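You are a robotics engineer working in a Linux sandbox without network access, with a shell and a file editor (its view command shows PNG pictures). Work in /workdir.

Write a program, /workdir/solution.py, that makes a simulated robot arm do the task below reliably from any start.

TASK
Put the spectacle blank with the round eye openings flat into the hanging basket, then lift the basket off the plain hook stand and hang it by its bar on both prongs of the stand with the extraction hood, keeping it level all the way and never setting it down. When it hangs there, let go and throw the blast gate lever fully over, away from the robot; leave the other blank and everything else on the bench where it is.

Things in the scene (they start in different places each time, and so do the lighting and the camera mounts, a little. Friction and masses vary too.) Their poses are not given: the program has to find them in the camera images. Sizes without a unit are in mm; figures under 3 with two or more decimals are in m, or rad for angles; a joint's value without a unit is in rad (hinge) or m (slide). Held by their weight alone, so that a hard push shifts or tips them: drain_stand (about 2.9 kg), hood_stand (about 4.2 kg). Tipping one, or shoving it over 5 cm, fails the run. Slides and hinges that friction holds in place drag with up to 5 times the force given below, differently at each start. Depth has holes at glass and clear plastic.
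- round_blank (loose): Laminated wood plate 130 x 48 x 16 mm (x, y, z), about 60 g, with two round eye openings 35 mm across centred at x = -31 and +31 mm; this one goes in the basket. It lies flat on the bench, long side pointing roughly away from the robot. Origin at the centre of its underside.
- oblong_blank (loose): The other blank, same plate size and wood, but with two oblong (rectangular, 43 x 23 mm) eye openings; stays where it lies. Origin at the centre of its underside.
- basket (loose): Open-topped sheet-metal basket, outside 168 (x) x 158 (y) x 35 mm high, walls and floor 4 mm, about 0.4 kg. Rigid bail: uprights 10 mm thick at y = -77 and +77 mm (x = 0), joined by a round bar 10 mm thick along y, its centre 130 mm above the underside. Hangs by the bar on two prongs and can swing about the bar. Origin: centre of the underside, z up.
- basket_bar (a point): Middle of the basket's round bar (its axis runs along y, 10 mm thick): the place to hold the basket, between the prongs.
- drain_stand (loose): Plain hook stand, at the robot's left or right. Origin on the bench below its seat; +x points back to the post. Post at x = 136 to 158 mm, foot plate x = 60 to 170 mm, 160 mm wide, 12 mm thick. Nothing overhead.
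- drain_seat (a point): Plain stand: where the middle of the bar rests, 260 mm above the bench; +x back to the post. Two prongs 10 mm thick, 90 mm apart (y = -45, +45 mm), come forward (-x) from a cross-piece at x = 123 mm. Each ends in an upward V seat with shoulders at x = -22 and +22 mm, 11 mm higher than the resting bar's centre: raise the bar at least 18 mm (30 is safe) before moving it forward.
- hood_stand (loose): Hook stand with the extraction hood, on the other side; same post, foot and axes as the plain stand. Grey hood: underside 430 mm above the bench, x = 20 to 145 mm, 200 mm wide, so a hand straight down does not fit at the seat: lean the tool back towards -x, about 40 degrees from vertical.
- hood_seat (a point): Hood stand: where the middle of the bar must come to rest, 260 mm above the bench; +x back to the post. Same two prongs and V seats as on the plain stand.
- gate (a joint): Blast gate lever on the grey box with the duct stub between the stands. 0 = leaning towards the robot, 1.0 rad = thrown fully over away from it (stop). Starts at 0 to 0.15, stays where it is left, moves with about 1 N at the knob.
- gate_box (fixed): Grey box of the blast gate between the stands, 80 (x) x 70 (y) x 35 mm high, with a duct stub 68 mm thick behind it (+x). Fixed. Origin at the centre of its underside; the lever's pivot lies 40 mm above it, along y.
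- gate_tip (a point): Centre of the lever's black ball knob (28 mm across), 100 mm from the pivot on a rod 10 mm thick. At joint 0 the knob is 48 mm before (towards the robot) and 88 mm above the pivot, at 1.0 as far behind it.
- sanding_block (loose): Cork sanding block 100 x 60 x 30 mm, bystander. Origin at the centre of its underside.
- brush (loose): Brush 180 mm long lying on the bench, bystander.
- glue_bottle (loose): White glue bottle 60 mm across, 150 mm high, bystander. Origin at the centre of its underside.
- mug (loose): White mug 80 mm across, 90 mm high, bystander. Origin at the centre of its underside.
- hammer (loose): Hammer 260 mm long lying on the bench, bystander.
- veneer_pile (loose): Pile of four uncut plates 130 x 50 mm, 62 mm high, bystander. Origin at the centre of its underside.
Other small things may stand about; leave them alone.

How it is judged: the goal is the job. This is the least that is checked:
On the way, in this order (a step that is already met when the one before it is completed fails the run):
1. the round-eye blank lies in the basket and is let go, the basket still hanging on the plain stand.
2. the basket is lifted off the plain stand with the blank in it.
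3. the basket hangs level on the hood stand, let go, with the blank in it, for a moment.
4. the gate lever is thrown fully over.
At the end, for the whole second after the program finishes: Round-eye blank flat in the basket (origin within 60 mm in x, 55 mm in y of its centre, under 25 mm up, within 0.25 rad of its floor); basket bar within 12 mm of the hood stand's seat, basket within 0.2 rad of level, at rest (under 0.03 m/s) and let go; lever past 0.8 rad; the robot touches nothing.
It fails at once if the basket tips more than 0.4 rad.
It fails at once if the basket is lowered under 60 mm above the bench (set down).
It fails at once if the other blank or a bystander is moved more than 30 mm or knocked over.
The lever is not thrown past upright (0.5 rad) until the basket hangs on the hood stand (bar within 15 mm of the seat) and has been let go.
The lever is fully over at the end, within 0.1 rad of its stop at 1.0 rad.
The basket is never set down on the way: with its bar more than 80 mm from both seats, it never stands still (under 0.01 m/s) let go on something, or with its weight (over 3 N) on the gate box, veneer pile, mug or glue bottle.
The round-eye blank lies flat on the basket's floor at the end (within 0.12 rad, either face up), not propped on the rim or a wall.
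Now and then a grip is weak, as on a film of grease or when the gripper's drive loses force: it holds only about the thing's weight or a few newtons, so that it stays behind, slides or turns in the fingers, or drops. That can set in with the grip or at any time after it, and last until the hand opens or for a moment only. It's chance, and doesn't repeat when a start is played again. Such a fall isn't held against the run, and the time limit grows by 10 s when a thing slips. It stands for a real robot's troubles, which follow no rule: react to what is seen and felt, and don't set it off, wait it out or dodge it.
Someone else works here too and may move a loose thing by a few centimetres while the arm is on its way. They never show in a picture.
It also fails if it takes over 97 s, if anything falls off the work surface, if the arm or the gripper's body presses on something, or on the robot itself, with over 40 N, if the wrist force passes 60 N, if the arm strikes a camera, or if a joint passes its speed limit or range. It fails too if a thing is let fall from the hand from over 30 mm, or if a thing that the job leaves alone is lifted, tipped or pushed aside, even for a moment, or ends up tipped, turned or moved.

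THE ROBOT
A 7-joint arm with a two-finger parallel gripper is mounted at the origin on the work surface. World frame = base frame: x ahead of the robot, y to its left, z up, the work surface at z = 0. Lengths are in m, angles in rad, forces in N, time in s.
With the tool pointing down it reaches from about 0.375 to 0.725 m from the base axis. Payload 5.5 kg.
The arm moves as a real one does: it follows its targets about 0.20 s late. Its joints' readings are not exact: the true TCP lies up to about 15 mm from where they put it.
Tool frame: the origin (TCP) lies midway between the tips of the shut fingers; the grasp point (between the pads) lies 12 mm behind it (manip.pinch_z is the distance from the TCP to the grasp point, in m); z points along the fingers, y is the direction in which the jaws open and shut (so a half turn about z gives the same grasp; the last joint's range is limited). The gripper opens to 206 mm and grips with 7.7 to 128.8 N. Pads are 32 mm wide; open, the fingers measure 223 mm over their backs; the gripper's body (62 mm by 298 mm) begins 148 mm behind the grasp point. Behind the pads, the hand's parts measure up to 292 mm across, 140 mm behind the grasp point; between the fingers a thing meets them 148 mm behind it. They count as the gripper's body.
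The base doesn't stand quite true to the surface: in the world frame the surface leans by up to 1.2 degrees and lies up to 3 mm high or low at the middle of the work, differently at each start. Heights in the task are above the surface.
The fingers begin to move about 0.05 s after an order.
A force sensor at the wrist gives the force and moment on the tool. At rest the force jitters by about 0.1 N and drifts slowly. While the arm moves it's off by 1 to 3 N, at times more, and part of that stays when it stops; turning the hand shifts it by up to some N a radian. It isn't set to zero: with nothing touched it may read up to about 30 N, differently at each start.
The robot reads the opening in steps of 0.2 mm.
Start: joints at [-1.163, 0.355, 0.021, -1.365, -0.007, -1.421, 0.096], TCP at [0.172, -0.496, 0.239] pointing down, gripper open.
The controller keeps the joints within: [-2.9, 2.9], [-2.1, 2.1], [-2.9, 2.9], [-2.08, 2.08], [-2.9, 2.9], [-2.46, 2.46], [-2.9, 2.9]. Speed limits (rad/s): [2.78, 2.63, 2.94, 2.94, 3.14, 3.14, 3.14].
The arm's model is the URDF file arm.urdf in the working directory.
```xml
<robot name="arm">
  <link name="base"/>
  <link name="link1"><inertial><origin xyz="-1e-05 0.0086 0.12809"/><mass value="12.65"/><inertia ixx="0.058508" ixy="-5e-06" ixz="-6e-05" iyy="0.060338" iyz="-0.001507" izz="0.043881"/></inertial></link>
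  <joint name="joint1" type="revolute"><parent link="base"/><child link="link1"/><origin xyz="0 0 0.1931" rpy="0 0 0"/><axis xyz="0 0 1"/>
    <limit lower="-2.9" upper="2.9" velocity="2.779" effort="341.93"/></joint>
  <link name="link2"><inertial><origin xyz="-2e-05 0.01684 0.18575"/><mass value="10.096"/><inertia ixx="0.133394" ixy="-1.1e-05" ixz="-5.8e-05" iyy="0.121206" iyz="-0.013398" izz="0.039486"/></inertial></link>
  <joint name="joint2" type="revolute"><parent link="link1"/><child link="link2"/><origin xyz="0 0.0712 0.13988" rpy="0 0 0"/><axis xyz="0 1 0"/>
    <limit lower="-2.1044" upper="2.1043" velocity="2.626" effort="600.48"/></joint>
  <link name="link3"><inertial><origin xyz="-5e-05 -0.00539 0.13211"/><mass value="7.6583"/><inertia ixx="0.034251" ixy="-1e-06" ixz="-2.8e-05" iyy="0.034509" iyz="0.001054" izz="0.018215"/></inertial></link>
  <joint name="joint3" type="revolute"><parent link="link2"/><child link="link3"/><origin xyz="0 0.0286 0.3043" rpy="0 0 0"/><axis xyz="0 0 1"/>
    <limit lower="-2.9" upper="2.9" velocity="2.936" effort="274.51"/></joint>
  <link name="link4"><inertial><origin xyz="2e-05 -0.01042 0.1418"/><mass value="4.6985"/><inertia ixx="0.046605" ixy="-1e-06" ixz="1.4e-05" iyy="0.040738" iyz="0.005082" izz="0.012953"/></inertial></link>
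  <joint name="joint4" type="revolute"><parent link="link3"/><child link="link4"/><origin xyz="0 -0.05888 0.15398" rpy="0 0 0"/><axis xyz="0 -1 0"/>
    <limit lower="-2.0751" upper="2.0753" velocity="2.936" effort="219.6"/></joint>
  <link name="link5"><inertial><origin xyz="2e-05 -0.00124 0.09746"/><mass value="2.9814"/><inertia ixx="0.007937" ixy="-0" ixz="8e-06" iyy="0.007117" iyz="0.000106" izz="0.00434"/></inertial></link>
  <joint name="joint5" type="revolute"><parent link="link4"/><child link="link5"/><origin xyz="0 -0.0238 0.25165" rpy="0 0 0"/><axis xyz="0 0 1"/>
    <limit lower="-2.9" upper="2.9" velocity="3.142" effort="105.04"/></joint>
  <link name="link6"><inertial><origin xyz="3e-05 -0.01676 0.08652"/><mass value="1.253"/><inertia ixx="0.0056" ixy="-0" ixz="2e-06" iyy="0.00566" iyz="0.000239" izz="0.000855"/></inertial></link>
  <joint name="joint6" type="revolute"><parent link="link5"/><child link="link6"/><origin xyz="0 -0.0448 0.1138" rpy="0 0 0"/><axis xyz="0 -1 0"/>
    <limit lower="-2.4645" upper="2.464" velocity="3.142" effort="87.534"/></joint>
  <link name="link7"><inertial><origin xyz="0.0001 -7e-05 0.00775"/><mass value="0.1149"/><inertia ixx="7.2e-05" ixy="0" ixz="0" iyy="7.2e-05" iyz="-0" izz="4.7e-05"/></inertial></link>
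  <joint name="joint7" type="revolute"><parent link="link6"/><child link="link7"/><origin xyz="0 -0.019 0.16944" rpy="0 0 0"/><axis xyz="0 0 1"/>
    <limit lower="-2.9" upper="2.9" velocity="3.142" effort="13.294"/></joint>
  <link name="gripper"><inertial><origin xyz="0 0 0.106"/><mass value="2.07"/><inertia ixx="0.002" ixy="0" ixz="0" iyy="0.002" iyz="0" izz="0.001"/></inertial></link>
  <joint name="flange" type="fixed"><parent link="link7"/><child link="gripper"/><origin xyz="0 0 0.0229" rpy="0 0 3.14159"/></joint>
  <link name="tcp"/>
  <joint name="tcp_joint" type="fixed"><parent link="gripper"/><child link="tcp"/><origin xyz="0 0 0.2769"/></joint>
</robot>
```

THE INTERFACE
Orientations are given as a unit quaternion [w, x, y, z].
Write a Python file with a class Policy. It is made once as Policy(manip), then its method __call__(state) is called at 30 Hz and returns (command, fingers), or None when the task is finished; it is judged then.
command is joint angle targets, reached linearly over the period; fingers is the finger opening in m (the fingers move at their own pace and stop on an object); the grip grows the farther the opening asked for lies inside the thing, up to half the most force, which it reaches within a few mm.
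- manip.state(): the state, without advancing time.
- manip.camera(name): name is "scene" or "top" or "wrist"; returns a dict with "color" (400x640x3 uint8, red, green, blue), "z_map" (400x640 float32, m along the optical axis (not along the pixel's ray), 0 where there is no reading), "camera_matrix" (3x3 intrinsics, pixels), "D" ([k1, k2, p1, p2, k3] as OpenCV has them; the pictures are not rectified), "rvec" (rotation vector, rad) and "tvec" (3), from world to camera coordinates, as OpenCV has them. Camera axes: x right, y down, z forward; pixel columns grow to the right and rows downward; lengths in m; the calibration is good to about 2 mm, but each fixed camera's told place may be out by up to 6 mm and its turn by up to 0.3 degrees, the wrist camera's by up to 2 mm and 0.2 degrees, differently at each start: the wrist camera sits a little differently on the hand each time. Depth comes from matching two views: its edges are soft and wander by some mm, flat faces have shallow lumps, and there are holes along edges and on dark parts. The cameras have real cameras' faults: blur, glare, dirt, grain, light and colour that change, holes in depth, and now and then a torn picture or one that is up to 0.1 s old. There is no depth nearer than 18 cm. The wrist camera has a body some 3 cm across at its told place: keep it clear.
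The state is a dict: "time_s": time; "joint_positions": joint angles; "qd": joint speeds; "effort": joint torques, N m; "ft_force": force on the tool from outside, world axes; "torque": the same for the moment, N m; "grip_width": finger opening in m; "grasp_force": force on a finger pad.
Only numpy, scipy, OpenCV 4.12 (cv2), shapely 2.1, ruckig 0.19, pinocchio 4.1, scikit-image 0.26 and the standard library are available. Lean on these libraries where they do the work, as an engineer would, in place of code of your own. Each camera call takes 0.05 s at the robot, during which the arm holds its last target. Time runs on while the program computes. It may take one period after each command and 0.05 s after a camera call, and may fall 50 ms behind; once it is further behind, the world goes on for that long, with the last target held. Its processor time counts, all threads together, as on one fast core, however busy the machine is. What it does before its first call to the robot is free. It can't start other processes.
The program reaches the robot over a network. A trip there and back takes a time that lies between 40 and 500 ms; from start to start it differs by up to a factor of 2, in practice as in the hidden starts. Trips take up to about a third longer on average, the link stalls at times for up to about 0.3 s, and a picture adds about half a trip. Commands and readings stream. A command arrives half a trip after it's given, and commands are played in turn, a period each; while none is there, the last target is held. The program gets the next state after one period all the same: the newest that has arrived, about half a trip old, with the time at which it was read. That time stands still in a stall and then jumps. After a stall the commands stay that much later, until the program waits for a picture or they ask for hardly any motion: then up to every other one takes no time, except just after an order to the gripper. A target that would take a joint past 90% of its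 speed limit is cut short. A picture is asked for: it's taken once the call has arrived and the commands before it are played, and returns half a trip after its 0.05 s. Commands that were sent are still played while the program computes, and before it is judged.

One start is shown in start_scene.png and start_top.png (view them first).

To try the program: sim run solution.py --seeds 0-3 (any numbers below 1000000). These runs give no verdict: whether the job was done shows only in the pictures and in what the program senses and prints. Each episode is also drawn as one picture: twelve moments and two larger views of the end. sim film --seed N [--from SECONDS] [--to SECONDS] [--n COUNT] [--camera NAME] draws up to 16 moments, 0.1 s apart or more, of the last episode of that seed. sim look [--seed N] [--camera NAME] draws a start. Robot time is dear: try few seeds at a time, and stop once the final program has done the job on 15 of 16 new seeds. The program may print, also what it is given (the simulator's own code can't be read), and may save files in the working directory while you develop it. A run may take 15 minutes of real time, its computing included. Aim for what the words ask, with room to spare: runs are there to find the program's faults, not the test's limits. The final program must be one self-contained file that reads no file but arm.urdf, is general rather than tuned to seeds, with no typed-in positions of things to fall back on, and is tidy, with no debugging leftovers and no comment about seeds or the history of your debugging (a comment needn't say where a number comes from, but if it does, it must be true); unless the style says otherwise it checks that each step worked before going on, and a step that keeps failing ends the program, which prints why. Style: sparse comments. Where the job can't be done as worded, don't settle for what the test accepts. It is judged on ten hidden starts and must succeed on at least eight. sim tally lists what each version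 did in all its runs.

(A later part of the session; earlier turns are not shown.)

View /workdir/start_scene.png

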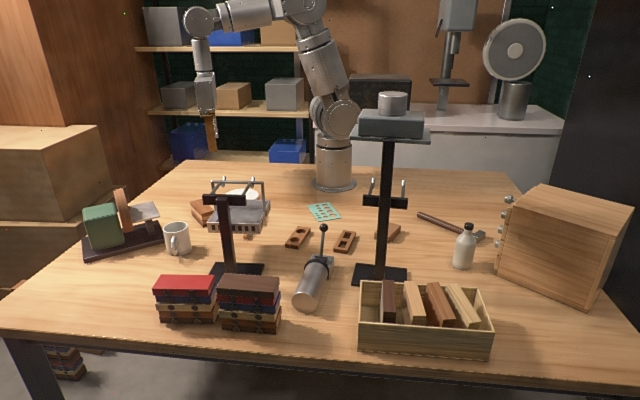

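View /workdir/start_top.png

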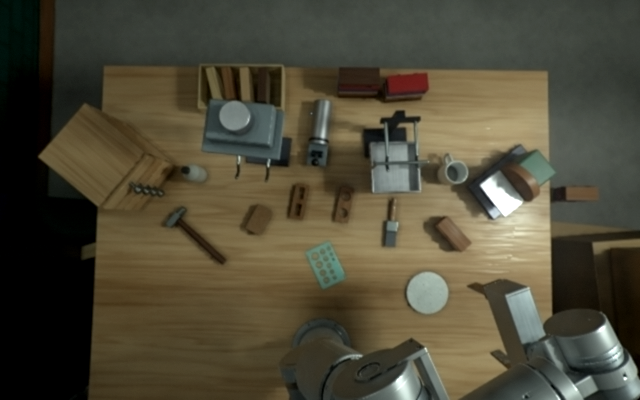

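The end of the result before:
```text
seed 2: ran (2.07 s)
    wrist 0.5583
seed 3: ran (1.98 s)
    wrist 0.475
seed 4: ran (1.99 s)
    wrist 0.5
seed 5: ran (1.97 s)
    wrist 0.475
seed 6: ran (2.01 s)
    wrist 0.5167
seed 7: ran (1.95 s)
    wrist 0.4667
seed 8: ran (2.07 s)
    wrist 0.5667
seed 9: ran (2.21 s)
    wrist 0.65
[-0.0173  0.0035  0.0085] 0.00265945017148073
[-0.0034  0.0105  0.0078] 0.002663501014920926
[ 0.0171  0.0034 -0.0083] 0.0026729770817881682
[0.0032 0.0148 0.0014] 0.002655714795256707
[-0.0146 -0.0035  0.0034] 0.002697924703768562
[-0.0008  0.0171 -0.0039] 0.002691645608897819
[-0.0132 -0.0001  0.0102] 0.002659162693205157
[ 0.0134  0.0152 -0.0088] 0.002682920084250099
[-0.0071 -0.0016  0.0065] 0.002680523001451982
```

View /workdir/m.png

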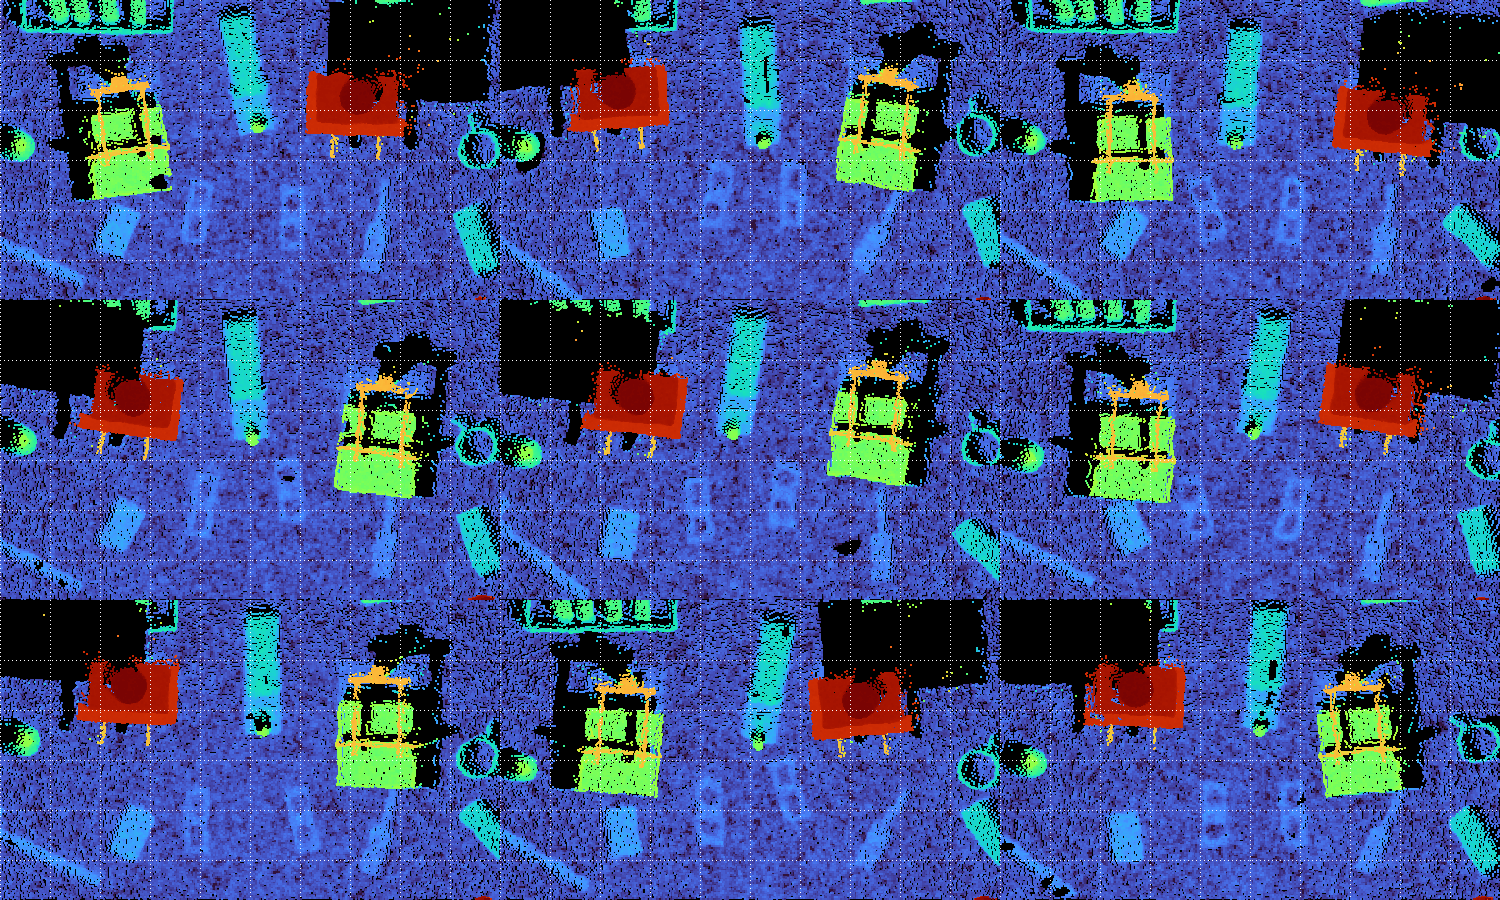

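```bash
cd /workdir; cat > dev/k.py <<'E'
import numpy as np,pinocchio as pin
from scipy.spatial.transform import Rotation as Rot
from scipy.optimize import minimize
np.set_printoptions(precision=3,suppress=True,linewidth=150)
M=pin.buildModelFromUrdf('arm.urdf');D=M.createData();F=M.getFrameId('tcp')
def fk(q): pin.framesForwardKinematics(M,D,q);return D.oMf[F].copy()
def ori(yaw,lean,spin): return (Rot.from_euler('ZY',[yaw,-lean])*Rot.from_matrix(np.diag([1.,-1,-1]))*Rot.from_euler('z',spin)).as_matrix()
def ik(p,R,w3=1.):
    def con(q):
        T=fk(q);return np.r_[T.translation-p,pin.log3(R.T@T.rotation)]
    r=minimize(lambda q:w3*q[2]**2+(1-w3)*(-q[3]+.02*q[2]**2),[np.arctan2(p[1],p[0]),.2,0,-1.8,0,-.8,0],constraints={'type':'eq','fun':con},method='SLSQP')
    return r.x
q=np.array([0,.355,0,-1.365,0,-1.421,0]);print(fk(q).rotation,ori(0,0,0))
for p,y,l,s in [((.44,.07,.002),0,0,0),((.44,.07,.002),0,5,0),((.44,-.07,.002),0,5,0),((.44,.07,.002),0,8,0),((.44,-.07,.002),0,8,0)]+[((x,yy,z),yw,l,s) for l in (40,44) for s in (1.57,) for x,yy,z,yw in ((.6,.23,.25,.17),(.6,-.23,.25,-.17),(.54,.22,.3,.17),(.54,-.22,.3,-.17),(.56,0,.3,0),(.6,0,.33,0))]:
    R=ori(y,np.radians(l),s);print(p,y,l,ik(np.array(p),R),ik(np.array(p),R,0))
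E
python dev/k.py
```

```text
[[ 1.     0.     0.001]
 [ 0.    -1.     0.   ]
 [ 0.001  0.    -1.   ]] [[ 1.  0.  0.]
 [ 0. -1.  0.]
 [ 0.  0. -1.]]
(0.44, 0.07, 0.002) 0 0 [ 0.263  0.454 -0.    -1.963  0.    -0.725  0.263] [ 0.822  1.261 -1.362 -1.629  1.266 -1.354 -0.741]
(0.44, 0.07, 0.002) 0 5 [ 0.289  0.394 -0.    -2.087 -0.045 -0.578  0.326] [ 0.882  1.21  -1.346 -1.74   1.305 -1.241 -0.791]
(0.44, -0.07, 0.002) 0 5 [-0.058  0.394  0.    -2.077  0.009 -0.583 -0.066] [ 0.535  1.2   -1.339 -1.739  1.313 -1.258 -1.137]
(0.44, 0.07, 0.002) 0 8 [ 0.307  0.362  0.    -2.163 -0.09  -0.485  0.384] [ 0.917  1.176 -1.332 -1.805  1.332 -1.168 -0.824]
(0.44, -0.07, 0.002) 0 8 [-0.062  0.362 -0.    -2.144  0.018 -0.496 -0.077] [ 0.547  1.159 -1.32  -1.804  1.345 -1.197 -1.192]
(0.6, 0.23, 0.25) 0.17 40 [ 0.612  0.065 -0.    -2.143 -0.795 -0.396  2.673] [ 1.374  0.917 -1.504 -1.688  1.288 -0.827  0.987]
(0.6, -0.23, 0.25) -0.17 40 [-0.412  0.067 -0.    -1.959  0.357 -0.457  1.06 ] [ 0.338  0.713 -1.338 -1.677  1.385 -1.004  0.34 ]
(0.54, 0.22, 0.3) 0.17 40 [ 0.722 -0.11  -0.    -2.145 -0.654 -0.587  2.579] [ 1.54   0.896 -1.684 -1.73   1.203 -0.925  1.067]
(0.54, -0.22, 0.3) -0.17 40 [-0.461 -0.109 -0.    -1.985  0.326 -0.614  1.075] [ 0.463  0.629 -1.505 -1.709  1.281 -1.075  0.389]
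(0.56, 0, 0.3) 0 40 [ 0.175 -0.198  0.    -2.151 -0.232 -0.509  1.908] [ 1.166 -0.108 -0.805 -2.072 -0.589 -0.544  2.323]
(0.6, 0, 0.33) 0 40 [ 0.154 -0.125 -0.    -1.999 -0.18  -0.583  1.839] [ 1.009  0.749 -1.633 -1.65   1.228 -1.025  0.768]
(0.6, 0.23, 0.25) 0.17 44 [ 0.573  0.042 -0.    -2.273 -1.231 -0.293  3.085] [ 1.439  0.885 -1.476 -1.774  1.344 -0.692  0.926]
(0.6, -0.23, 0.25) -0.17 44 [-0.446  0.047  0.    -2.021  0.543 -0.375  0.857] [ 0.342  0.643 -1.286 -1.764  1.448 -0.91   0.225]
(0.54, 0.22, 0.3) 0.17 44 [ 0.732 -0.141  0.    -2.262 -0.88  -0.501  2.811] [ 1.618  0.894 -1.686 -1.815  1.256 -0.811  1.027]
(0.54, -0.22, 0.3) -0.17 44 [-0.499 -0.14  -0.    -2.053  0.456 -0.534  0.929] [ 0.503  0.567 -1.488 -1.793  1.331 -0.978  0.303]
(0.56, 0, 0.3) 0 44 [ 0.184 -0.238 -0.    -2.263 -0.352 -0.378  2.032] [ 1.224 -0.188 -0.814 -2.2   -0.919 -0.495  2.639]
(0.6, 0, 0.33) 0 44 [ 0.163 -0.167 -0.    -2.109 -0.262 -0.451  1.924] [ 1.437  0.229 -1.277 -1.899  0.105 -0.422  1.745]
```

```bash
cd /workdir; cat > dev/core.py <<'E'
import cv2
import numpy as np
import pinocchio as pin
from scipy.optimize import least_squares
from scipy.spatial.transform import Rotation

DT = 1 / 30
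Q_MAX = np.array([2.9, 2.1, 2.9, 2.08, 2.9, 2.46, 2.9]) - 0.03
QD_MAX = 1.5
ELBOW_OUT = -1.0
DOWN = np.diag([1.0, -1.0, -1.0])


class Failure(Exception):
    pass


def frame(xyz=(0, 0, 0), yaw=0.0, pitch=0.0, roll=0.0):
    T = np.eye(4)
    T[:3, :3] = Rotation.from_euler("ZYX", [yaw, pitch, roll]).as_matrix()
    T[:3, 3] = xyz
    return T


def tool(xyz, lean=0.0, spin=0.0):
    T = frame(xyz, pitch=-lean)
    T[:3, :3] = T[:3, :3] @ DOWN
    return T @ frame(yaw=spin)


def inv(T):
    return np.linalg.inv(T)


def apply(T, points):
    return points @ T[:3, :3].T + T[:3, 3]


def heading(T):
    return np.arctan2(T[1, 0], T[0, 0])


class Arm:
    def __init__(self):
        self.model = pin.buildModelFromUrdf("arm.urdf")
        self.data = self.model.createData()
        self.tcp = self.model.getFrameId("tcp")

    def fk(self, q):
        pin.framesForwardKinematics(self.model, self.data, q)
        return self.data.oMf[self.tcp].homogeneous.copy()

    def step(self, q, T, pull):
        J = pin.computeFrameJacobian(self.model, self.data, q, self.tcp, pin.LOCAL_WORLD_ALIGNED)
        now = self.fk(q)
        error = np.r_[T[:3, 3] - now[:3, 3], pin.log3(T[:3, :3] @ now[:3, :3].T)]
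        pull = pull - 3 * np.sign(q) * np.maximum(abs(q) - Q_MAX + 0.15, 0)
        dq = pull + J.T @ np.linalg.solve(J @ J.T + 1e-6 * np.eye(6), error - J @ pull)
        return q + dq * min(1, 0.25 / (abs(dq).max() + 1e-9)), np.linalg.norm(error)

    def ik(self, T, q):
        for _ in range(60):
            pull = np.zeros(7)
            pull[2] = 0.8 * (ELBOW_OUT - q[2])
            last, (q, error) = q, self.step(q, T, pull)
            if abs(q - last).max() < 1e-4:
                break
        return q if error < 1e-3 and (abs(q) < Q_MAX).all() else None

    def line(self, q0, T1):
        T0, q1 = self.fk(q0), self.ik(T1, q0)
        if q1 is None:
            raise Failure("pose out of reach")
        turn = pin.log3(T1[:3, :3] @ T0[:3, :3].T)
        shift = T1[:3, 3] - T0[:3, 3]
        count = 4 + int(np.linalg.norm(shift) / 0.01 + np.linalg.norm(turn) / 0.05)
        path, T = [q0], np.eye(4)
        for s in np.linspace(0, 1, count)[1:-1]:
            T[:3, :3], T[:3, 3] = pin.exp3(s * turn) @ T0[:3, :3], T0[:3, 3] + s * shift
            q = path[-1]
            for _ in range(4):
                q, error = self.step(q, T, q0 + s * (q1 - q0) - q)
            if error > 2e-3 or (abs(q) > Q_MAX).any():
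                raise Failure("path out of reach")
            path.append(q)
        return np.array(path + [q1]), np.linalg.norm(shift), np.linalg.norm(turn)


_rays = {}


class View:
    def __init__(self, shot):
        K, D = np.array(shot["camera_matrix"], float), np.array(shot["D"], float)
        z = shot["z_map"]
        key = K.tobytes()
        if key not in _rays:
            v, u = np.indices(z.shape, dtype=np.float32)
            xy = cv2.undistortPoints(np.dstack([u, v]).reshape(-1, 1, 2), K, D)
            _rays[key] = np.c_[xy[:, 0], np.ones(z.size, np.float32)]
        R = cv2.Rodrigues(np.array(shot["rvec"], float))[0]
        self.eye = -R.T @ np.ravel(shot["tvec"])
        seen = z.ravel() > 0
        self.points = (_rays[key][seen] * z.ravel()[seen, None]) @ R + self.eye
        self.colors = shot["color"].reshape(-1, 3)[seen]


def fit_bench(points):
    p = points[::7]
    p = p[(abs(p[:, 2]) < 0.04) & (np.hypot(p[:, 0], p[:, 1]) < 1.0)]
    A = np.c_[p[:, :2], np.ones(len(p))]
    keep = np.ones(len(p), bool)
    for band in (0.015, 0.008, 0.005, 0.004, 0.004):
        c = np.linalg.lstsq(A[keep], p[keep, 2], rcond=None)[0]
        keep = abs(A @ c - p[:, 2]) < band
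    return frame((0, 0, c[2]), pitch=-np.arctan(c[0]), roll=np.arctan(c[1]))


def match(points, layers, centre, reach, yaws, cell=0.004, count=1):
    """layers: (low, high, [(x0, x1, y0, y1, weight), ...])"""
    half = int(np.ceil(max(np.hypot(max(abs(r[0]), abs(r[1])), max(abs(r[2]), abs(r[3])))
                           for _, _, rects in layers for r in rects) / cell))
    span = int(reach / cell)
    size = 2 * (span + half) + 1
    ij = np.rint((points[:, :2] - centre) / cell).astype(int) + span + half
    inside = ((ij >= 0) & (ij < size)).all(1)
    ij, z = ij[inside], points[inside, 2]
    grids = []
    for low, high, _ in layers:
        grid = np.zeros((size, size), np.float32)
        grid[tuple(ij[(z > low) & (z < high)].T)] = 1
        grids.append(grid)
    gx, gy = (np.indices((2 * half + 1,) * 2) - half) * cell
    scores = []
    for yaw in yaws:
        x, y = gx * np.cos(yaw) + gy * np.sin(yaw), gy * np.cos(yaw) - gx * np.sin(yaw)
        score = 0
        for grid, (_, _, rects) in zip(grids, layers):
            mask = np.zeros(x.shape, np.float32)
            for x0, x1, y0, y1, weight in rects:
                mask[(x >= x0) & (x <= x1) & (y >= y0) & (y <= y1)] = weight
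            score = score + cv2.matchTemplate(grid, mask / mask[mask > 0].sum(), cv2.TM_CCORR)
        scores.append(score / len(layers))
    best, which = np.max(scores, 0), np.argmax(scores, 0)
    found = []
    for _ in range(count):
        i, j = np.unravel_index(best.argmax(), best.shape)
        xy = centre + (np.array([i, j]) - span) * cell
        found.append((frame((*xy, 0), yaws[which[i, j]]), float(best[i, j])))
        cv2.circle(best, (int(j), int(i)), int(0.05 / cell), -9.0, -1)
    return found


PRONGS = (0.238, 0.285, [(-0.05, 0.11, -0.11, 0.11, -0.3), (-0.026, 0.12, -0.052, -0.038, 1), (-0.026, 0.12, 0.038, 0.052, 1)])
BAR = (0.238, 0.285, [(-0.04, 0.04, -0.11, 0.11, -0.2), (-0.007, 0.007, -0.082, 0.082, 1)])
TRAY = (0.12, 0.175, [(-0.11, 0.11, -0.105, 0.105, -1), (-0.084, 0.084, -0.079, 0.079, 1)])
HOOD = (0.42, 0.56, [(-0.01, 0.175, -0.13, 0.13, -1), (0.02, 0.145, -0.1, 0.1, 1)])
PLATE = (0.009, 0.024, [(-0.085, 0.085, -0.044, 0.044, -0.7), (-0.065, 0.065, -0.024, 0.024, 1), (-0.048, -0.014, -0.012, 0.012, 0), (0.014, 0.048, -0.012, 0.012, 0)])
KNOB = (0.11, 0.16, [(-0.05, 0.05, -0.05, 0.05, -1), (-0.013, 0.013, -0.013, 0.013, 1)])
DUCT = (0.025, 0.09, [(-0.07, 0.19, -0.06, 0.06, -1), (-0.04, 0.19, -0.035, 0.035, 1)])
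E
cat > dev/a2.py <<'E'
exec(open('dev/core.py').read())
import pickle,glob,time
np.set_printoptions(precision=3,suppress=True,linewidth=150)
def s(l): return ' '.join('(%.3f %.3f %.2f | %.2f)'%(T[0,3],T[1,3],heading(T),c) for T,c in l)
for f in sorted(glob.glob('data/p0*')):
    t=time.process_time();v=View(pickle.load(open(f,'rb'))['top']);B=fit_bench(v.points);P=apply(inv(B),v.points)
    Y=np.arange(-.5,.51,.1);c=np.array([.55,0])
    print('drain',s(match(P,[PRONGS,BAR,TRAY],c,.45,Y,.005,2)),'hood',s(match(P,[PRONGS,HOOD],c,.45,Y,.005,2)))
    print('  plates',s(match(P,[PLATE],c,.3,Y,.005,4)),'gate',s(match(P,[DUCT],c,.25,Y,.005,1)),s(match(P,[KNOB],c,.25,[0],.005,2)),time.process_time()-t)
E
python dev/a2.py
```

```text
drain (0.615 0.245 0.10 | 0.62) (0.600 0.330 0.20 | 0.26) hood (0.620 -0.210 -0.00 | 0.58) (0.565 -0.210 -0.00 | 0.33)
  plates (0.500 0.105 -0.20 | 0.70) (0.485 -0.085 -0.00 | 0.67) (0.440 -0.250 -0.20 | 0.59) (0.445 0.115 -0.10 | 0.39) gate (0.695 -0.005 0.20 | 0.87) (0.660 -0.015 0.00 | 0.76) (0.575 0.005 0.00 | 0.00) 1.0807549389999997
drain (0.630 -0.255 -0.20 | 0.59) (0.580 -0.245 -0.20 | 0.24) hood (0.640 0.265 0.10 | 0.57) (0.590 0.270 -0.00 | 0.33)
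  plates (0.530 -0.085 -0.10 | 0.67) (0.530 0.070 -0.20 | 0.66) (0.415 -0.235 -0.50 | 0.57) (0.770 0.220 -0.10 | 0.40) gate (0.670 -0.030 0.10 | 0.83) (0.635 -0.025 0.00 | 0.72) (0.620 0.075 0.00 | 0.00) 0.689804342
drain (0.605 0.240 -0.00 | 0.64) (0.600 0.320 0.10 | 0.26) hood (0.605 -0.260 -0.10 | 0.58) (0.555 -0.255 -0.10 | 0.33)
  plates (0.495 -0.085 -0.10 | 0.66) (0.505 0.085 0.30 | 0.64) (0.435 -0.265 -0.10 | 0.59) (0.455 0.075 0.20 | 0.39) gate (0.670 0.030 -0.10 | 0.85) (0.635 0.030 0.00 | 0.88) (0.750 0.240 0.00 | 0.12) 0.6329177230000003
drain (0.615 -0.255 -0.10 | 0.62) (0.565 -0.250 -0.10 | 0.26) hood (0.630 0.255 -0.10 | 0.56) (0.620 -0.255 -0.10 | 0.32)
  plates (0.540 -0.080 0.10 | 0.71) (0.510 0.095 -0.20 | 0.71) (0.430 -0.270 -0.10 | 0.57) (0.380 -0.265 -0.00 | 0.42) gate (0.690 0.005 0.10 | 0.87) (0.645 0.000 0.00 | 0.80) (0.565 0.035 0.00 | 0.00) 0.6978926019999996
drain (0.645 -0.245 -0.10 | 0.62) (0.595 -0.240 -0.10 | 0.27) hood (0.625 0.240 -0.10 | 0.55) (0.650 -0.245 -0.10 | 0.33)
  plates (0.500 0.105 0.10 | 0.68) (0.535 -0.065 -0.10 | 0.64) (0.425 -0.260 0.10 | 0.57) (0.725 0.175 -0.10 | 0.46) gate (0.695 0.025 -0.10 | 0.86) (0.650 0.035 0.00 | 0.76) (0.785 -0.250 0.00 | 0.24) 0.7081064719999999
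drain (0.605 0.240 -0.10 | 0.57) (0.555 0.245 -0.10 | 0.24) hood (0.640 -0.225 -0.10 | 0.61) (0.590 -0.220 -0.10 | 0.35)
  plates (0.505 -0.085 -0.20 | 0.71) (0.505 0.110 0.20 | 0.63) (0.425 -0.250 -0.20 | 0.57) (0.375 -0.240 -0.20 | 0.42) gate (0.690 -0.010 -0.20 | 0.85) (0.655 -0.005 0.00 | 0.76) (0.745 0.230 0.00 | 0.12) 0.6263900339999999
drain (0.630 -0.255 -0.00 | 0.62) (0.575 -0.255 -0.00 | 0.25) hood (0.645 0.250 -0.10 | 0.57) (0.595 0.255 -0.10 | 0.32)
  plates (0.485 -0.100 0.20 | 0.66) (0.480 0.105 -0.00 | 0.65) (0.435 -0.255 -0.40 | 0.60) (0.535 0.105 -0.10 | 0.45) gate (0.695 -0.020 -0.00 | 0.85) (0.655 -0.025 0.00 | 0.60) (0.745 0.200 0.00 | 0.08) 0.788436978
drain (0.620 0.265 -0.10 | 0.63) (0.570 0.270 -0.10 | 0.27) hood (0.635 -0.220 0.10 | 0.59) (0.585 -0.225 0.10 | 0.32)
  plates (0.545 -0.075 0.30 | 0.66) (0.495 0.085 0.10 | 0.63) (0.410 -0.235 -0.50 | 0.53) (0.455 -0.260 -0.50 | 0.42) gate (0.680 -0.020 -0.20 | 0.87) (0.635 -0.010 0.00 | 0.76) (0.760 0.240 0.00 | 0.08) 0.7591548680000004
drain (0.615 -0.220 0.10 | 0.61) (0.565 -0.225 0.10 | 0.25) hood (0.645 0.235 -0.10 | 0.56) (0.595 0.240 -0.10 | 0.32)
  plates (0.495 -0.085 0.10 | 0.67) (0.490 0.070 -0.00 | 0.65) (0.435 -0.255 -0.40 | 0.54) (0.545 0.070 -0.00 | 0.42) gate (0.705 -0.020 -0.10 | 0.85) (0.660 -0.015 0.00 | 0.72) (0.760 -0.205 0.00 | 0.24) 0.6840954739999994
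```

```bash
cd /workdir; cat > dev/g1.py <<'E'
import pickle,time
class Policy:
    def __init__(s,m): s.m=m; s.arm=Arm(); s.gen=s.run(); s.log=[]; s.shots={}; s.f=0.2
    def __call__(s,st):
        s.st=st; s.log.append(st); return next(s.gen,None)
    def move(s,T,v=.35):
        path,d,a=s.arm.line(s.q,T)
        dur=max(.5,1.5*d/v,1.5*a/1.2,1.9*abs(np.diff(path,axis=0)).max()*(len(path)-1)/QD_MAX);n=int(dur/DT)
        for u in np.arange(1,n+1)/n:
            x=u**3*(10-15*u+6*u*u)*(len(path)-1);i=min(int(x),len(path)-2)
            s.q=path[i]+(x-i)*(path[i+1]-path[i]);yield s.q,s.f
    def look(s,name,cams=('wrist','wrist','scene')):
        for _ in range(13): yield s.q,s.f
        s.shots[name]=[s.m.camera(c) for c in cams]+[s.m.state(),s.q]
        print(name,s.st['time_s'],s.q.round(2),((s.arm.fk(s.m.state()['joint_positions'])-s.arm.fk(s.q))[:3,3]*1000).round(1))
    def run(s):
        s.q=np.array(s.st['joint_positions'])
        k=s.m.camera('top');s.shots['top']=k;v=View(k);B=fit_bench(v.points);P=apply(inv(B),v.points)
        Y=np.arange(-.5,.51,.1);c=np.array([.55,0])
        D=B@match(P,[PRONGS,BAR,TRAY],c,.45,Y,.005)[0][0];H=B@match(P,[PRONGS,HOOD],c,.45,Y,.005)[0][0]
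        pl=[B@x[0] for x in match(P,[PLATE],c,.17,Y,.005,2)];G=B@match(P,[DUCT],c,.25,Y,.005,1)[0][0]
        s.shots['poses']=(B,D,H,pl,G);r=np.radians
        mid=(pl[0][:3,3]+pl[1][:3,3])/2
        yield from s.move(tool(mid+[-.06,0,.18]));yield from s.look('over')
        s.f=.11
        yield from s.move(pl[0]@tool((-.03,0,.005),r(15))@frame((0,0,-.08)));yield from s.look('pre')
        yield from s.move(pl[0]@tool((-.08,0,.2),r(15)))
        s.f=.048
        yield from s.move(D@tool((-.15,0,.22),r(15)));yield from s.look('ins')
        yield from s.move(D@tool((-.12,0,.36),r(15)))
        yield from s.move(D@tool((-.06,-.03,.31),r(46),np.pi/2));yield from s.look('bar')
        s.f=.01
        yield from s.move(G@tool((-.1,0,.32),r(46),np.pi/2))
        yield from s.move(H@tool((-.06,0,.30),r(46),np.pi/2));yield from s.look('hang')
        s.f=0
        yield from s.move(G@tool((-.13,0,.3),r(30),np.pi/2))
        yield from s.move(G@tool((-.11,0,.17),r(5),np.pi/2));yield from s.look('gate')
        s.shots['log']=s.log
        pickle.dump(s.shots,open('data/g1_%d.pkl'%(time.time()*10),'wb'))
E
cat dev/core.py dev/g1.py > dev/run.py; sim run dev/run.py --seeds 0-1
```

```text
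seed 0: stopped at 16.91 s: the program stopped with an error, or used up its computing time (16.91 s, 0.07 s of it while the program computed)
  peaks (forces smoothed over 0.04 s; joint_speed as a share of its limit): {'wrist_N': 4.1, 'joint_speed': 0.52}
  printed:
    Traceback (most recent call last):
      File "/workdir/dev/run.py", line 165, in __call__
        s.st=st; s.log.append(st); return next(s.gen,None)
                                          ~~~~^^^^^^^^^^^^
      File "/workdir/dev/run.py", line 196, in run
        yield from s.move(G@tool((-.13,0,.3),r(30),np.pi/2))
      File "/workdir/dev/run.py", line 167, in move
        path,d,a=s.arm.line(s.q,T)
                 ~~~~~~~~~~^^^^^^^
      File "/workdir/dev/run.py", line 84, in line
        raise Failure("path out of reach")
    program.Failure: path out of reach
    over 3.6083 [ 0.63  0.69 -1.   -1.39  0.58 -1.37 -0.38] [-0.  0.  0.]
    pre 5.3333 [ 0.57  0.66 -1.   -1.81  0.84 -0.84 -0.7 ] [ 0.2 -0.   0.1]
    ins 7.7083 [ 0.22  0.55 -1.   -1.47  0.63 -1.17 -0.66] [ 0.5  1.3 -0.1]
    bar 11.4083 [ 0.23  0.28 -1.   -1.74  0.96 -0.71  0.52] [0.  0.  0.2]
    hang 16.2083 [ 1.72  0.43 -1.08 -1.92 -0.3  -0.37  2.53] [ 0.  -0.1 -0. ]
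seed 1: stopped at 13.37 s: the program stopped with an error, or used up its computing time (13.37 s, 0.07 s of it while the program computed)
  peaks (forces smoothed over 0.04 s; joint_speed as a share of its limit): {'wrist_N': 4.24, 'joint_speed': 0.53}
  printed:
    Traceback (most recent call last):
      File "/workdir/dev/run.py", line 165, in __call__
        s.st=st; s.log.append(st); return next(s.gen,None)
                                          ~~~~^^^^^^^^^^^^
      File "/workdir/dev/run.py", line 193, in run
        yield from s.move(G@tool((-.1,0,.32),r(46),np.pi/2))
      File "/workdir/dev/run.py", line 167, in move
        path,d,a=s.arm.line(s.q,T)
                 ~~~~~~~~~~^^^^^^^
      File "/workdir/dev/run.py", line 73, in line
        raise Failure("pose out of reach")
    program.Failure: pose out of reach
    over 3.7 [ 0.74  0.62 -1.   -1.51  0.53 -1.3  -0.32] [-0. -0.  0.]
    pre 5.325 [ 1.17  0.68 -1.   -1.84  0.65 -0.76  0.1 ] [ 0.3 -0.1  0.4]
    ins 7.35 [ 1.3   0.55 -1.   -1.52  0.43 -1.09  0.17] [-0.7  0.7 -0.8]
    bar 12.8083 [ 1.83  0.42 -1.24 -1.97 -0.13 -0.37  2.34] [0. 0. 0.]
seed 0 drawn, picture: /workdir/pics/film_12_0.png
seed 1 drawn, picture: /workdir/pics/film_12_1.png
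2 run
```

```bash
cd /workdir; python - <<'E'
s=open('dev/core.py').read()
s=s.replace("ELBOW_OUT = -1.0","ELBOW_OUT = np.array([0.8, -1.4])")
s=s.replace("pull[2] = 0.8 * (ELBOW_OUT - q[2])","pull[1:3] = 1.5 * (ELBOW_OUT - q[1:3])")
open('dev/core.py','w').write(s)
E
cat > dev/k2.py <<'E'
exec(open('dev/core.py').read())
import collections,time
np.set_printoptions(precision=2,suppress=True,linewidth=170)
arm=Arm();r=np.radians
for E in ([.8,-1.4],[.9,-1.6],[.7,-1.2],[1,-1.4]):
  ELBOW_OUT=np.array(E)
  for L in (46,52):
    rng=np.random.default_rng(0);U=rng.uniform;fail=collections.Counter();st=collections.defaultdict(list);t=time.time()
    for n in range(40):
        sg=rng.choice([-1,1]);D=frame((U(.59,.66),sg*U(.21,.28),0),U(-.2,.2));H=frame((U(.59,.66),-sg*U(.21,.28),0),U(-.2,.2));G=frame((U(.66,.71),U(-.03,.03),0),U(-.2,.2));b=frame((U(.47,.55),rng.choice([-1,1])*U(.06,.11),0),U(-.3,.3))
        q=np.array([-1.163, 0.355, 0.021, -1.365, -0.007, -1.421, 0.096]);sp=np.pi/2
        seq=dict(over=tool((.45,0,.18)),pre=b@tool((-.03,0,.005),r(15))@frame((0,0,-.08)),pick=b@tool((-.03,0,.005),r(15)),up=b@tool((-.1,0,.2),r(15)),ins=D@tool((-.15,0,.2),r(15)),put=D@tool((-.03,0,.14),r(15)),
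          out=D@tool((-.12,0,.33),r(15)),prebar=D@tool((-.06,0,.32),r(L),sp),bar=D@tool((0.01,0,.25),r(L),sp),lift=D@tool((0.01,0,.3),r(L),sp),back=D@tool((-.055,0,.3),r(L),sp),
          preh=H@tool((-.055,0,.3),r(L),sp),hin=H@tool((.01,0,.28),r(L),sp),hang=H@tool((.01,0,.25),r(L),sp),ret=H@tool((-.06,0,.32),r(L),sp),g0=G@tool((-.13,0,.3),r(15),sp),g1=G@tool((-.1,0,.12),r(5),sp),g2=G@tool((.04,0,.11),r(5),sp))
        for k,T in seq.items():
            try: p,_,_=arm.line(q,T)
            except Failure as e: fail[k+str(e)[:4]]+=1;break
            q=p[-1];st[k].append([abs(p[:,3]).max(),abs(p[:,5]).min(),abs(np.diff(p,axis=0)).max()*(len(p)-1),p[:,1].max(),abs(p[:,6]).max()])
    print(E,L,dict(fail),time.time()-t)
    if L==46: print('   '+'\n   '.join(k+str(np.array([np.max(v,0)[0],np.min(v,0)[1],*np.max(v,0)[2:]])) for k,v in st.items() if k in('over','pick','prebar','bar','back','preh','hang','g0','g2')))
E
python dev/k2.py
```

```text
[0.8, -1.4] 46 {'prehpath': 12, 'g2pose': 4} 15.868997573852539
   over[1.59 1.29 2.67 0.9  0.6 ]
   pick[1.93 0.84 0.23 1.07 1.64]
   prebar[1.84 0.53 2.41 0.88 2.42]
   bar[1.84 0.48 0.49 0.99 2.42]
   back[1.85 0.5  0.28 0.93 2.41]
   preh[2.04 0.3  3.98 0.89 2.34]
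   hang[1.99 0.27 0.17 0.98 2.12]
   g0[1.85 0.53 2.07 0.87 2.7 ]
   g2[1.29 1.37 0.68 1.26 1.38]
[0.8, -1.4] 52 {'prehpath': 15, 'prehpose': 11} 13.630847454071045
[0.9, -1.6] 46 {'prehpath': 7, 'g0pose': 1, 'g1pose': 2} 14.783466100692749
   over[1.57 1.3  2.81 1.03 0.72]
   pick[1.93 1.   0.19 1.2  1.7 ]
   prebar[1.8  0.7  2.33 1.02 2.15]
   bar[1.8  0.62 0.35 1.13 2.15]
   back[1.82 0.67 0.24 1.07 2.13]
   preh[2.04 0.32 4.46 1.03 2.04]
   hang[1.93 0.3  0.09 1.11 1.86]
   g0[1.82 0.56 2.12 1.01 2.49]
   g2[1.28 1.49 0.67 1.33 1.33]
[0.9, -1.6] 52 {'prehpath': 18, 'prehpose': 5} 12.384010314941406
[0.7, -1.2] 46 {'prehpath': 18, 'g2pose': 1, 'prehpose': 3} 14.348171949386597
   over[1.62 1.27 2.52 0.77 0.47]
   pick[1.95 0.69 0.3  0.94 1.56]
   prebar[1.9  0.41 2.53 0.76 2.7 ]
   bar[1.9  0.36 0.63 0.85 2.7 ]
   back[1.92 0.37 0.34 0.79 2.71]
   preh[2.04 0.32 4.39 0.75 2.65]
   hang[1.99 0.3  0.19 0.84 2.47]
   g0[1.87 0.42 2.05 0.72 2.74]
   g2[1.3  1.28 0.69 1.19 1.37]
[0.7, -1.2] 52 {'prehpath': 21, 'prehpose': 13} 12.330444097518921
[1, -1.4] 46 {'prehpath': 9, 'g0pose': 2, 'g1pose': 1} 15.284116506576538
   over[1.58 1.3  2.75 0.97 0.67]
   pick[1.93 0.94 0.2  1.15 1.68]
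   prebar[1.81 0.64 2.32 0.97 2.25]
   bar[1.81 0.56 0.37 1.07 2.25]
   back[1.83 0.61 0.24 1.01 2.23]
   preh[2.02 0.33 3.63 0.98 2.15]
   hang[1.99 0.26 0.16 1.05 1.97]
   g0[1.81 0.56 1.89 0.95 2.51]
   g2[1.28 1.43 0.67 1.28 1.36]
[1, -1.4] 52 {'prehpath': 18, 'prehpose': 5} 13.958523035049438
```

```bash
cd /workdir; cat > dev/k3.py <<'E'
exec(open('dev/core.py').read())
import collections,time
np.set_printoptions(precision=2,suppress=True,linewidth=170)
arm=Arm();r=np.radians
for E in ([.9,-1.6],[.9,-1.9],[.7,-1.7]):
  ELBOW_OUT=np.array(E)
  for L,via in ((42,0),(44,0),(42,1),(44,1),(46,1)):
    rng=np.random.default_rng(0);U=rng.uniform;fail=collections.Counter();st=collections.defaultdict(list);t=time.time()
    for n in range(30):
        sg=rng.choice([-1,1]);D=frame((U(.59,.66),sg*U(.21,.28),0),U(-.2,.2));H=frame((U(.59,.66),-sg*U(.21,.28),0),U(-.2,.2))
        q=np.array([.7, 0.7, -1.3, -1.365, .8, -1.421, 0.096]);sp=np.pi/2;z=.305
        m=(D[:3,3]+H[:3,3])/2
        seq=dict(bar=D@tool((0.01,0,.25),r(L),sp),back=D@tool((-.05,0,z),r(L),sp))
        if via: seq.update(v1=D@frame((-.05,-sg*.14,0),-sg*.15)@tool((0,0,z),r(L),sp),v2=frame(m)@tool((-.02,0,z+.02),r(L),sp),v3=H@frame((-.05,sg*.14,0),sg*.15)@tool((0,0,z),r(L),sp))
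        seq.update(preh=H@tool((-.05,0,z),r(L),sp),hang=H@tool((.01,0,.25),r(L),sp))
        q=arm.ik(seq['bar'],q)
        for k,T in seq.items():
            try: p,_,_=arm.line(q,T)
            except Failure as e: fail[k+str(e)[:4]]+=1;break
            q=p[-1];st[k].append([abs(p[:,3]).max(),abs(p[:,5]).min(),abs(np.diff(p,axis=0)).max()*(len(p)-1),p[:,1].max(),abs(p[:,6]).max()])
            if n==0 and L==44 and not via and k=='preh':print(p[::5])
    print(E,L,via,dict(fail),' '.join(k+str(np.array([np.max(v,0)[0],np.min(v,0)[1],np.max(v,0)[2]])) for k,v in st.items() if k in('v1','v2','v3','preh')))
E
python dev/k3.py
```

```text
[0.9, -1.6] 42 0 {} preh[2.02 0.41 5.85]
[[ 1.67  0.98 -1.53 -1.65  0.73 -0.76  1.94]
 [ 1.63  0.96 -1.58 -1.71  0.85 -0.73  1.73]
 [ 1.56  0.93 -1.62 -1.77  0.98 -0.73  1.5 ]
 [ 1.47  0.89 -1.66 -1.8   1.11 -0.75  1.26]
 [ 1.34  0.86 -1.69 -1.83  1.24 -0.81  1.01]
 [ 1.17  0.84 -1.72 -1.84  1.36 -0.9   0.76]
 [ 0.98  0.82 -1.72 -1.83  1.45 -1.02  0.55]
 [ 0.77  0.81 -1.7  -1.8   1.51 -1.14  0.38]
 [ 0.56  0.82 -1.67 -1.76  1.55 -1.27  0.24]
 [ 0.35  0.83 -1.63 -1.7   1.59 -1.39  0.13]
 [ 0.16  0.87 -1.6  -1.63  1.63 -1.5   0.05]
 [-0.01  0.91 -1.58 -1.54  1.68 -1.61 -0.  ]]
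[0.9, -1.6] 44 0 {'hangpose': 1} preh[ 2.04  0.35 11.29]
[0.9, -1.6] 42 1 {} v1[1.8  0.74 0.41] v2[1.81 0.74 1.47] v3[1.8  0.73 1.24] preh[1.8  0.73 0.39]
[0.9, -1.6] 44 1 {} v1[1.84 0.68 0.41] v2[1.86 0.67 1.58] v3[1.84 0.67 1.33] preh[1.84 0.67 0.4 ]
[0.9, -1.6] 46 1 {} v1[1.88 0.62 0.41] v2[1.9  0.61 1.72] v3[1.88 0.61 1.44] preh[1.88 0.61 0.4 ]
[0.9, -1.9] 42 0 {} preh[1.86 0.95 2.62]
[[ 1.58  1.14 -1.71 -1.62  1.04 -0.91  1.7 ]
 [ 1.52  1.12 -1.75 -1.69  1.15 -0.91  1.49]
 [ 1.44  1.09 -1.79 -1.75  1.26 -0.94  1.27]
 [ 1.33  1.07 -1.83 -1.8   1.38 -0.99  1.05]
 [ 1.18  1.04 -1.86 -1.83  1.48 -1.08  0.83]
 [ 1.01  1.02 -1.87 -1.84  1.56 -1.18  0.62]
 [ 0.83  1.   -1.87 -1.83  1.62 -1.3   0.45]
 [ 0.63  0.99 -1.85 -1.81  1.67 -1.41  0.3 ]
 [ 0.44  0.99 -1.82 -1.77  1.7  -1.52  0.18]
 [ 0.25  1.   -1.79 -1.71  1.74 -1.63  0.09]
 [ 0.08  1.03 -1.77 -1.64  1.79 -1.73  0.03]
 [-0.08  1.07 -1.75 -1.55  1.84 -1.82 -0.01]]
[0.9, -1.9] 44 0 {} preh[1.99 0.41 3.45]
[0.9, -1.9] 42 1 {} v1[1.79 0.9  0.38] v2[1.8  0.9  1.32] v3[1.78 0.92 1.12] preh[1.78 0.92 0.37]
[0.9, -1.9] 44 1 {} v1[1.83 0.84 0.39] v2[1.84 0.84 1.41] v3[1.83 0.86 1.19] preh[1.82 0.86 0.38]
[0.9, -1.9] 46 1 {} v1[1.88 0.78 0.4 ] v2[1.88 0.78 1.5 ] v3[1.87 0.79 1.27] preh[1.86 0.79 0.38]
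[0.7, -1.7] 42 0 {} preh[2.02 0.41 5.34]
[[ 1.69  0.94 -1.48 -1.66  0.64 -0.72  2.02]
 [ 1.65  0.92 -1.53 -1.72  0.76 -0.69  1.81]
 [ 1.59  0.89 -1.58 -1.77  0.89 -0.68  1.57]
 [ 1.5   0.85 -1.62 -1.81  1.03 -0.69  1.33]
 [ 1.37  0.82 -1.65 -1.83  1.16 -0.74  1.07]
 [ 1.21  0.79 -1.68 -1.84  1.29 -0.83  0.82]
 [ 1.01  0.77 -1.68 -1.83  1.39 -0.95  0.59]
 [ 0.8   0.77 -1.66 -1.8   1.46 -1.08  0.41]
 [ 0.58  0.77 -1.63 -1.76  1.51 -1.2   0.26]
 [ 0.37  0.79 -1.59 -1.7   1.56 -1.33  0.15]
 [ 0.18  0.83 -1.56 -1.63  1.6  -1.45  0.06]
 [-0.    0.88 -1.54 -1.54  1.65 -1.56  0.  ]]
[0.7, -1.7] 44 0 {'prehpath': 5, 'hangpose': 1} preh[ 2.04  0.34 12.02]
[0.7, -1.7] 42 1 {} v1[1.82 0.69 0.44] v2[1.83 0.68 1.53] v3[1.82 0.68 1.28] preh[1.82 0.68 0.41]
[0.7, -1.7] 44 1 {} v1[1.86 0.63 0.45] v2[1.87 0.62 1.66] v3[1.86 0.61 1.38] preh[1.86 0.61 0.42]
[0.7, -1.7] 46 1 {} v1[1.91 0.57 0.45] v2[1.91 0.56 1.8 ] v3[1.9  0.55 1.49] preh[1.9  0.55 0.43]
```

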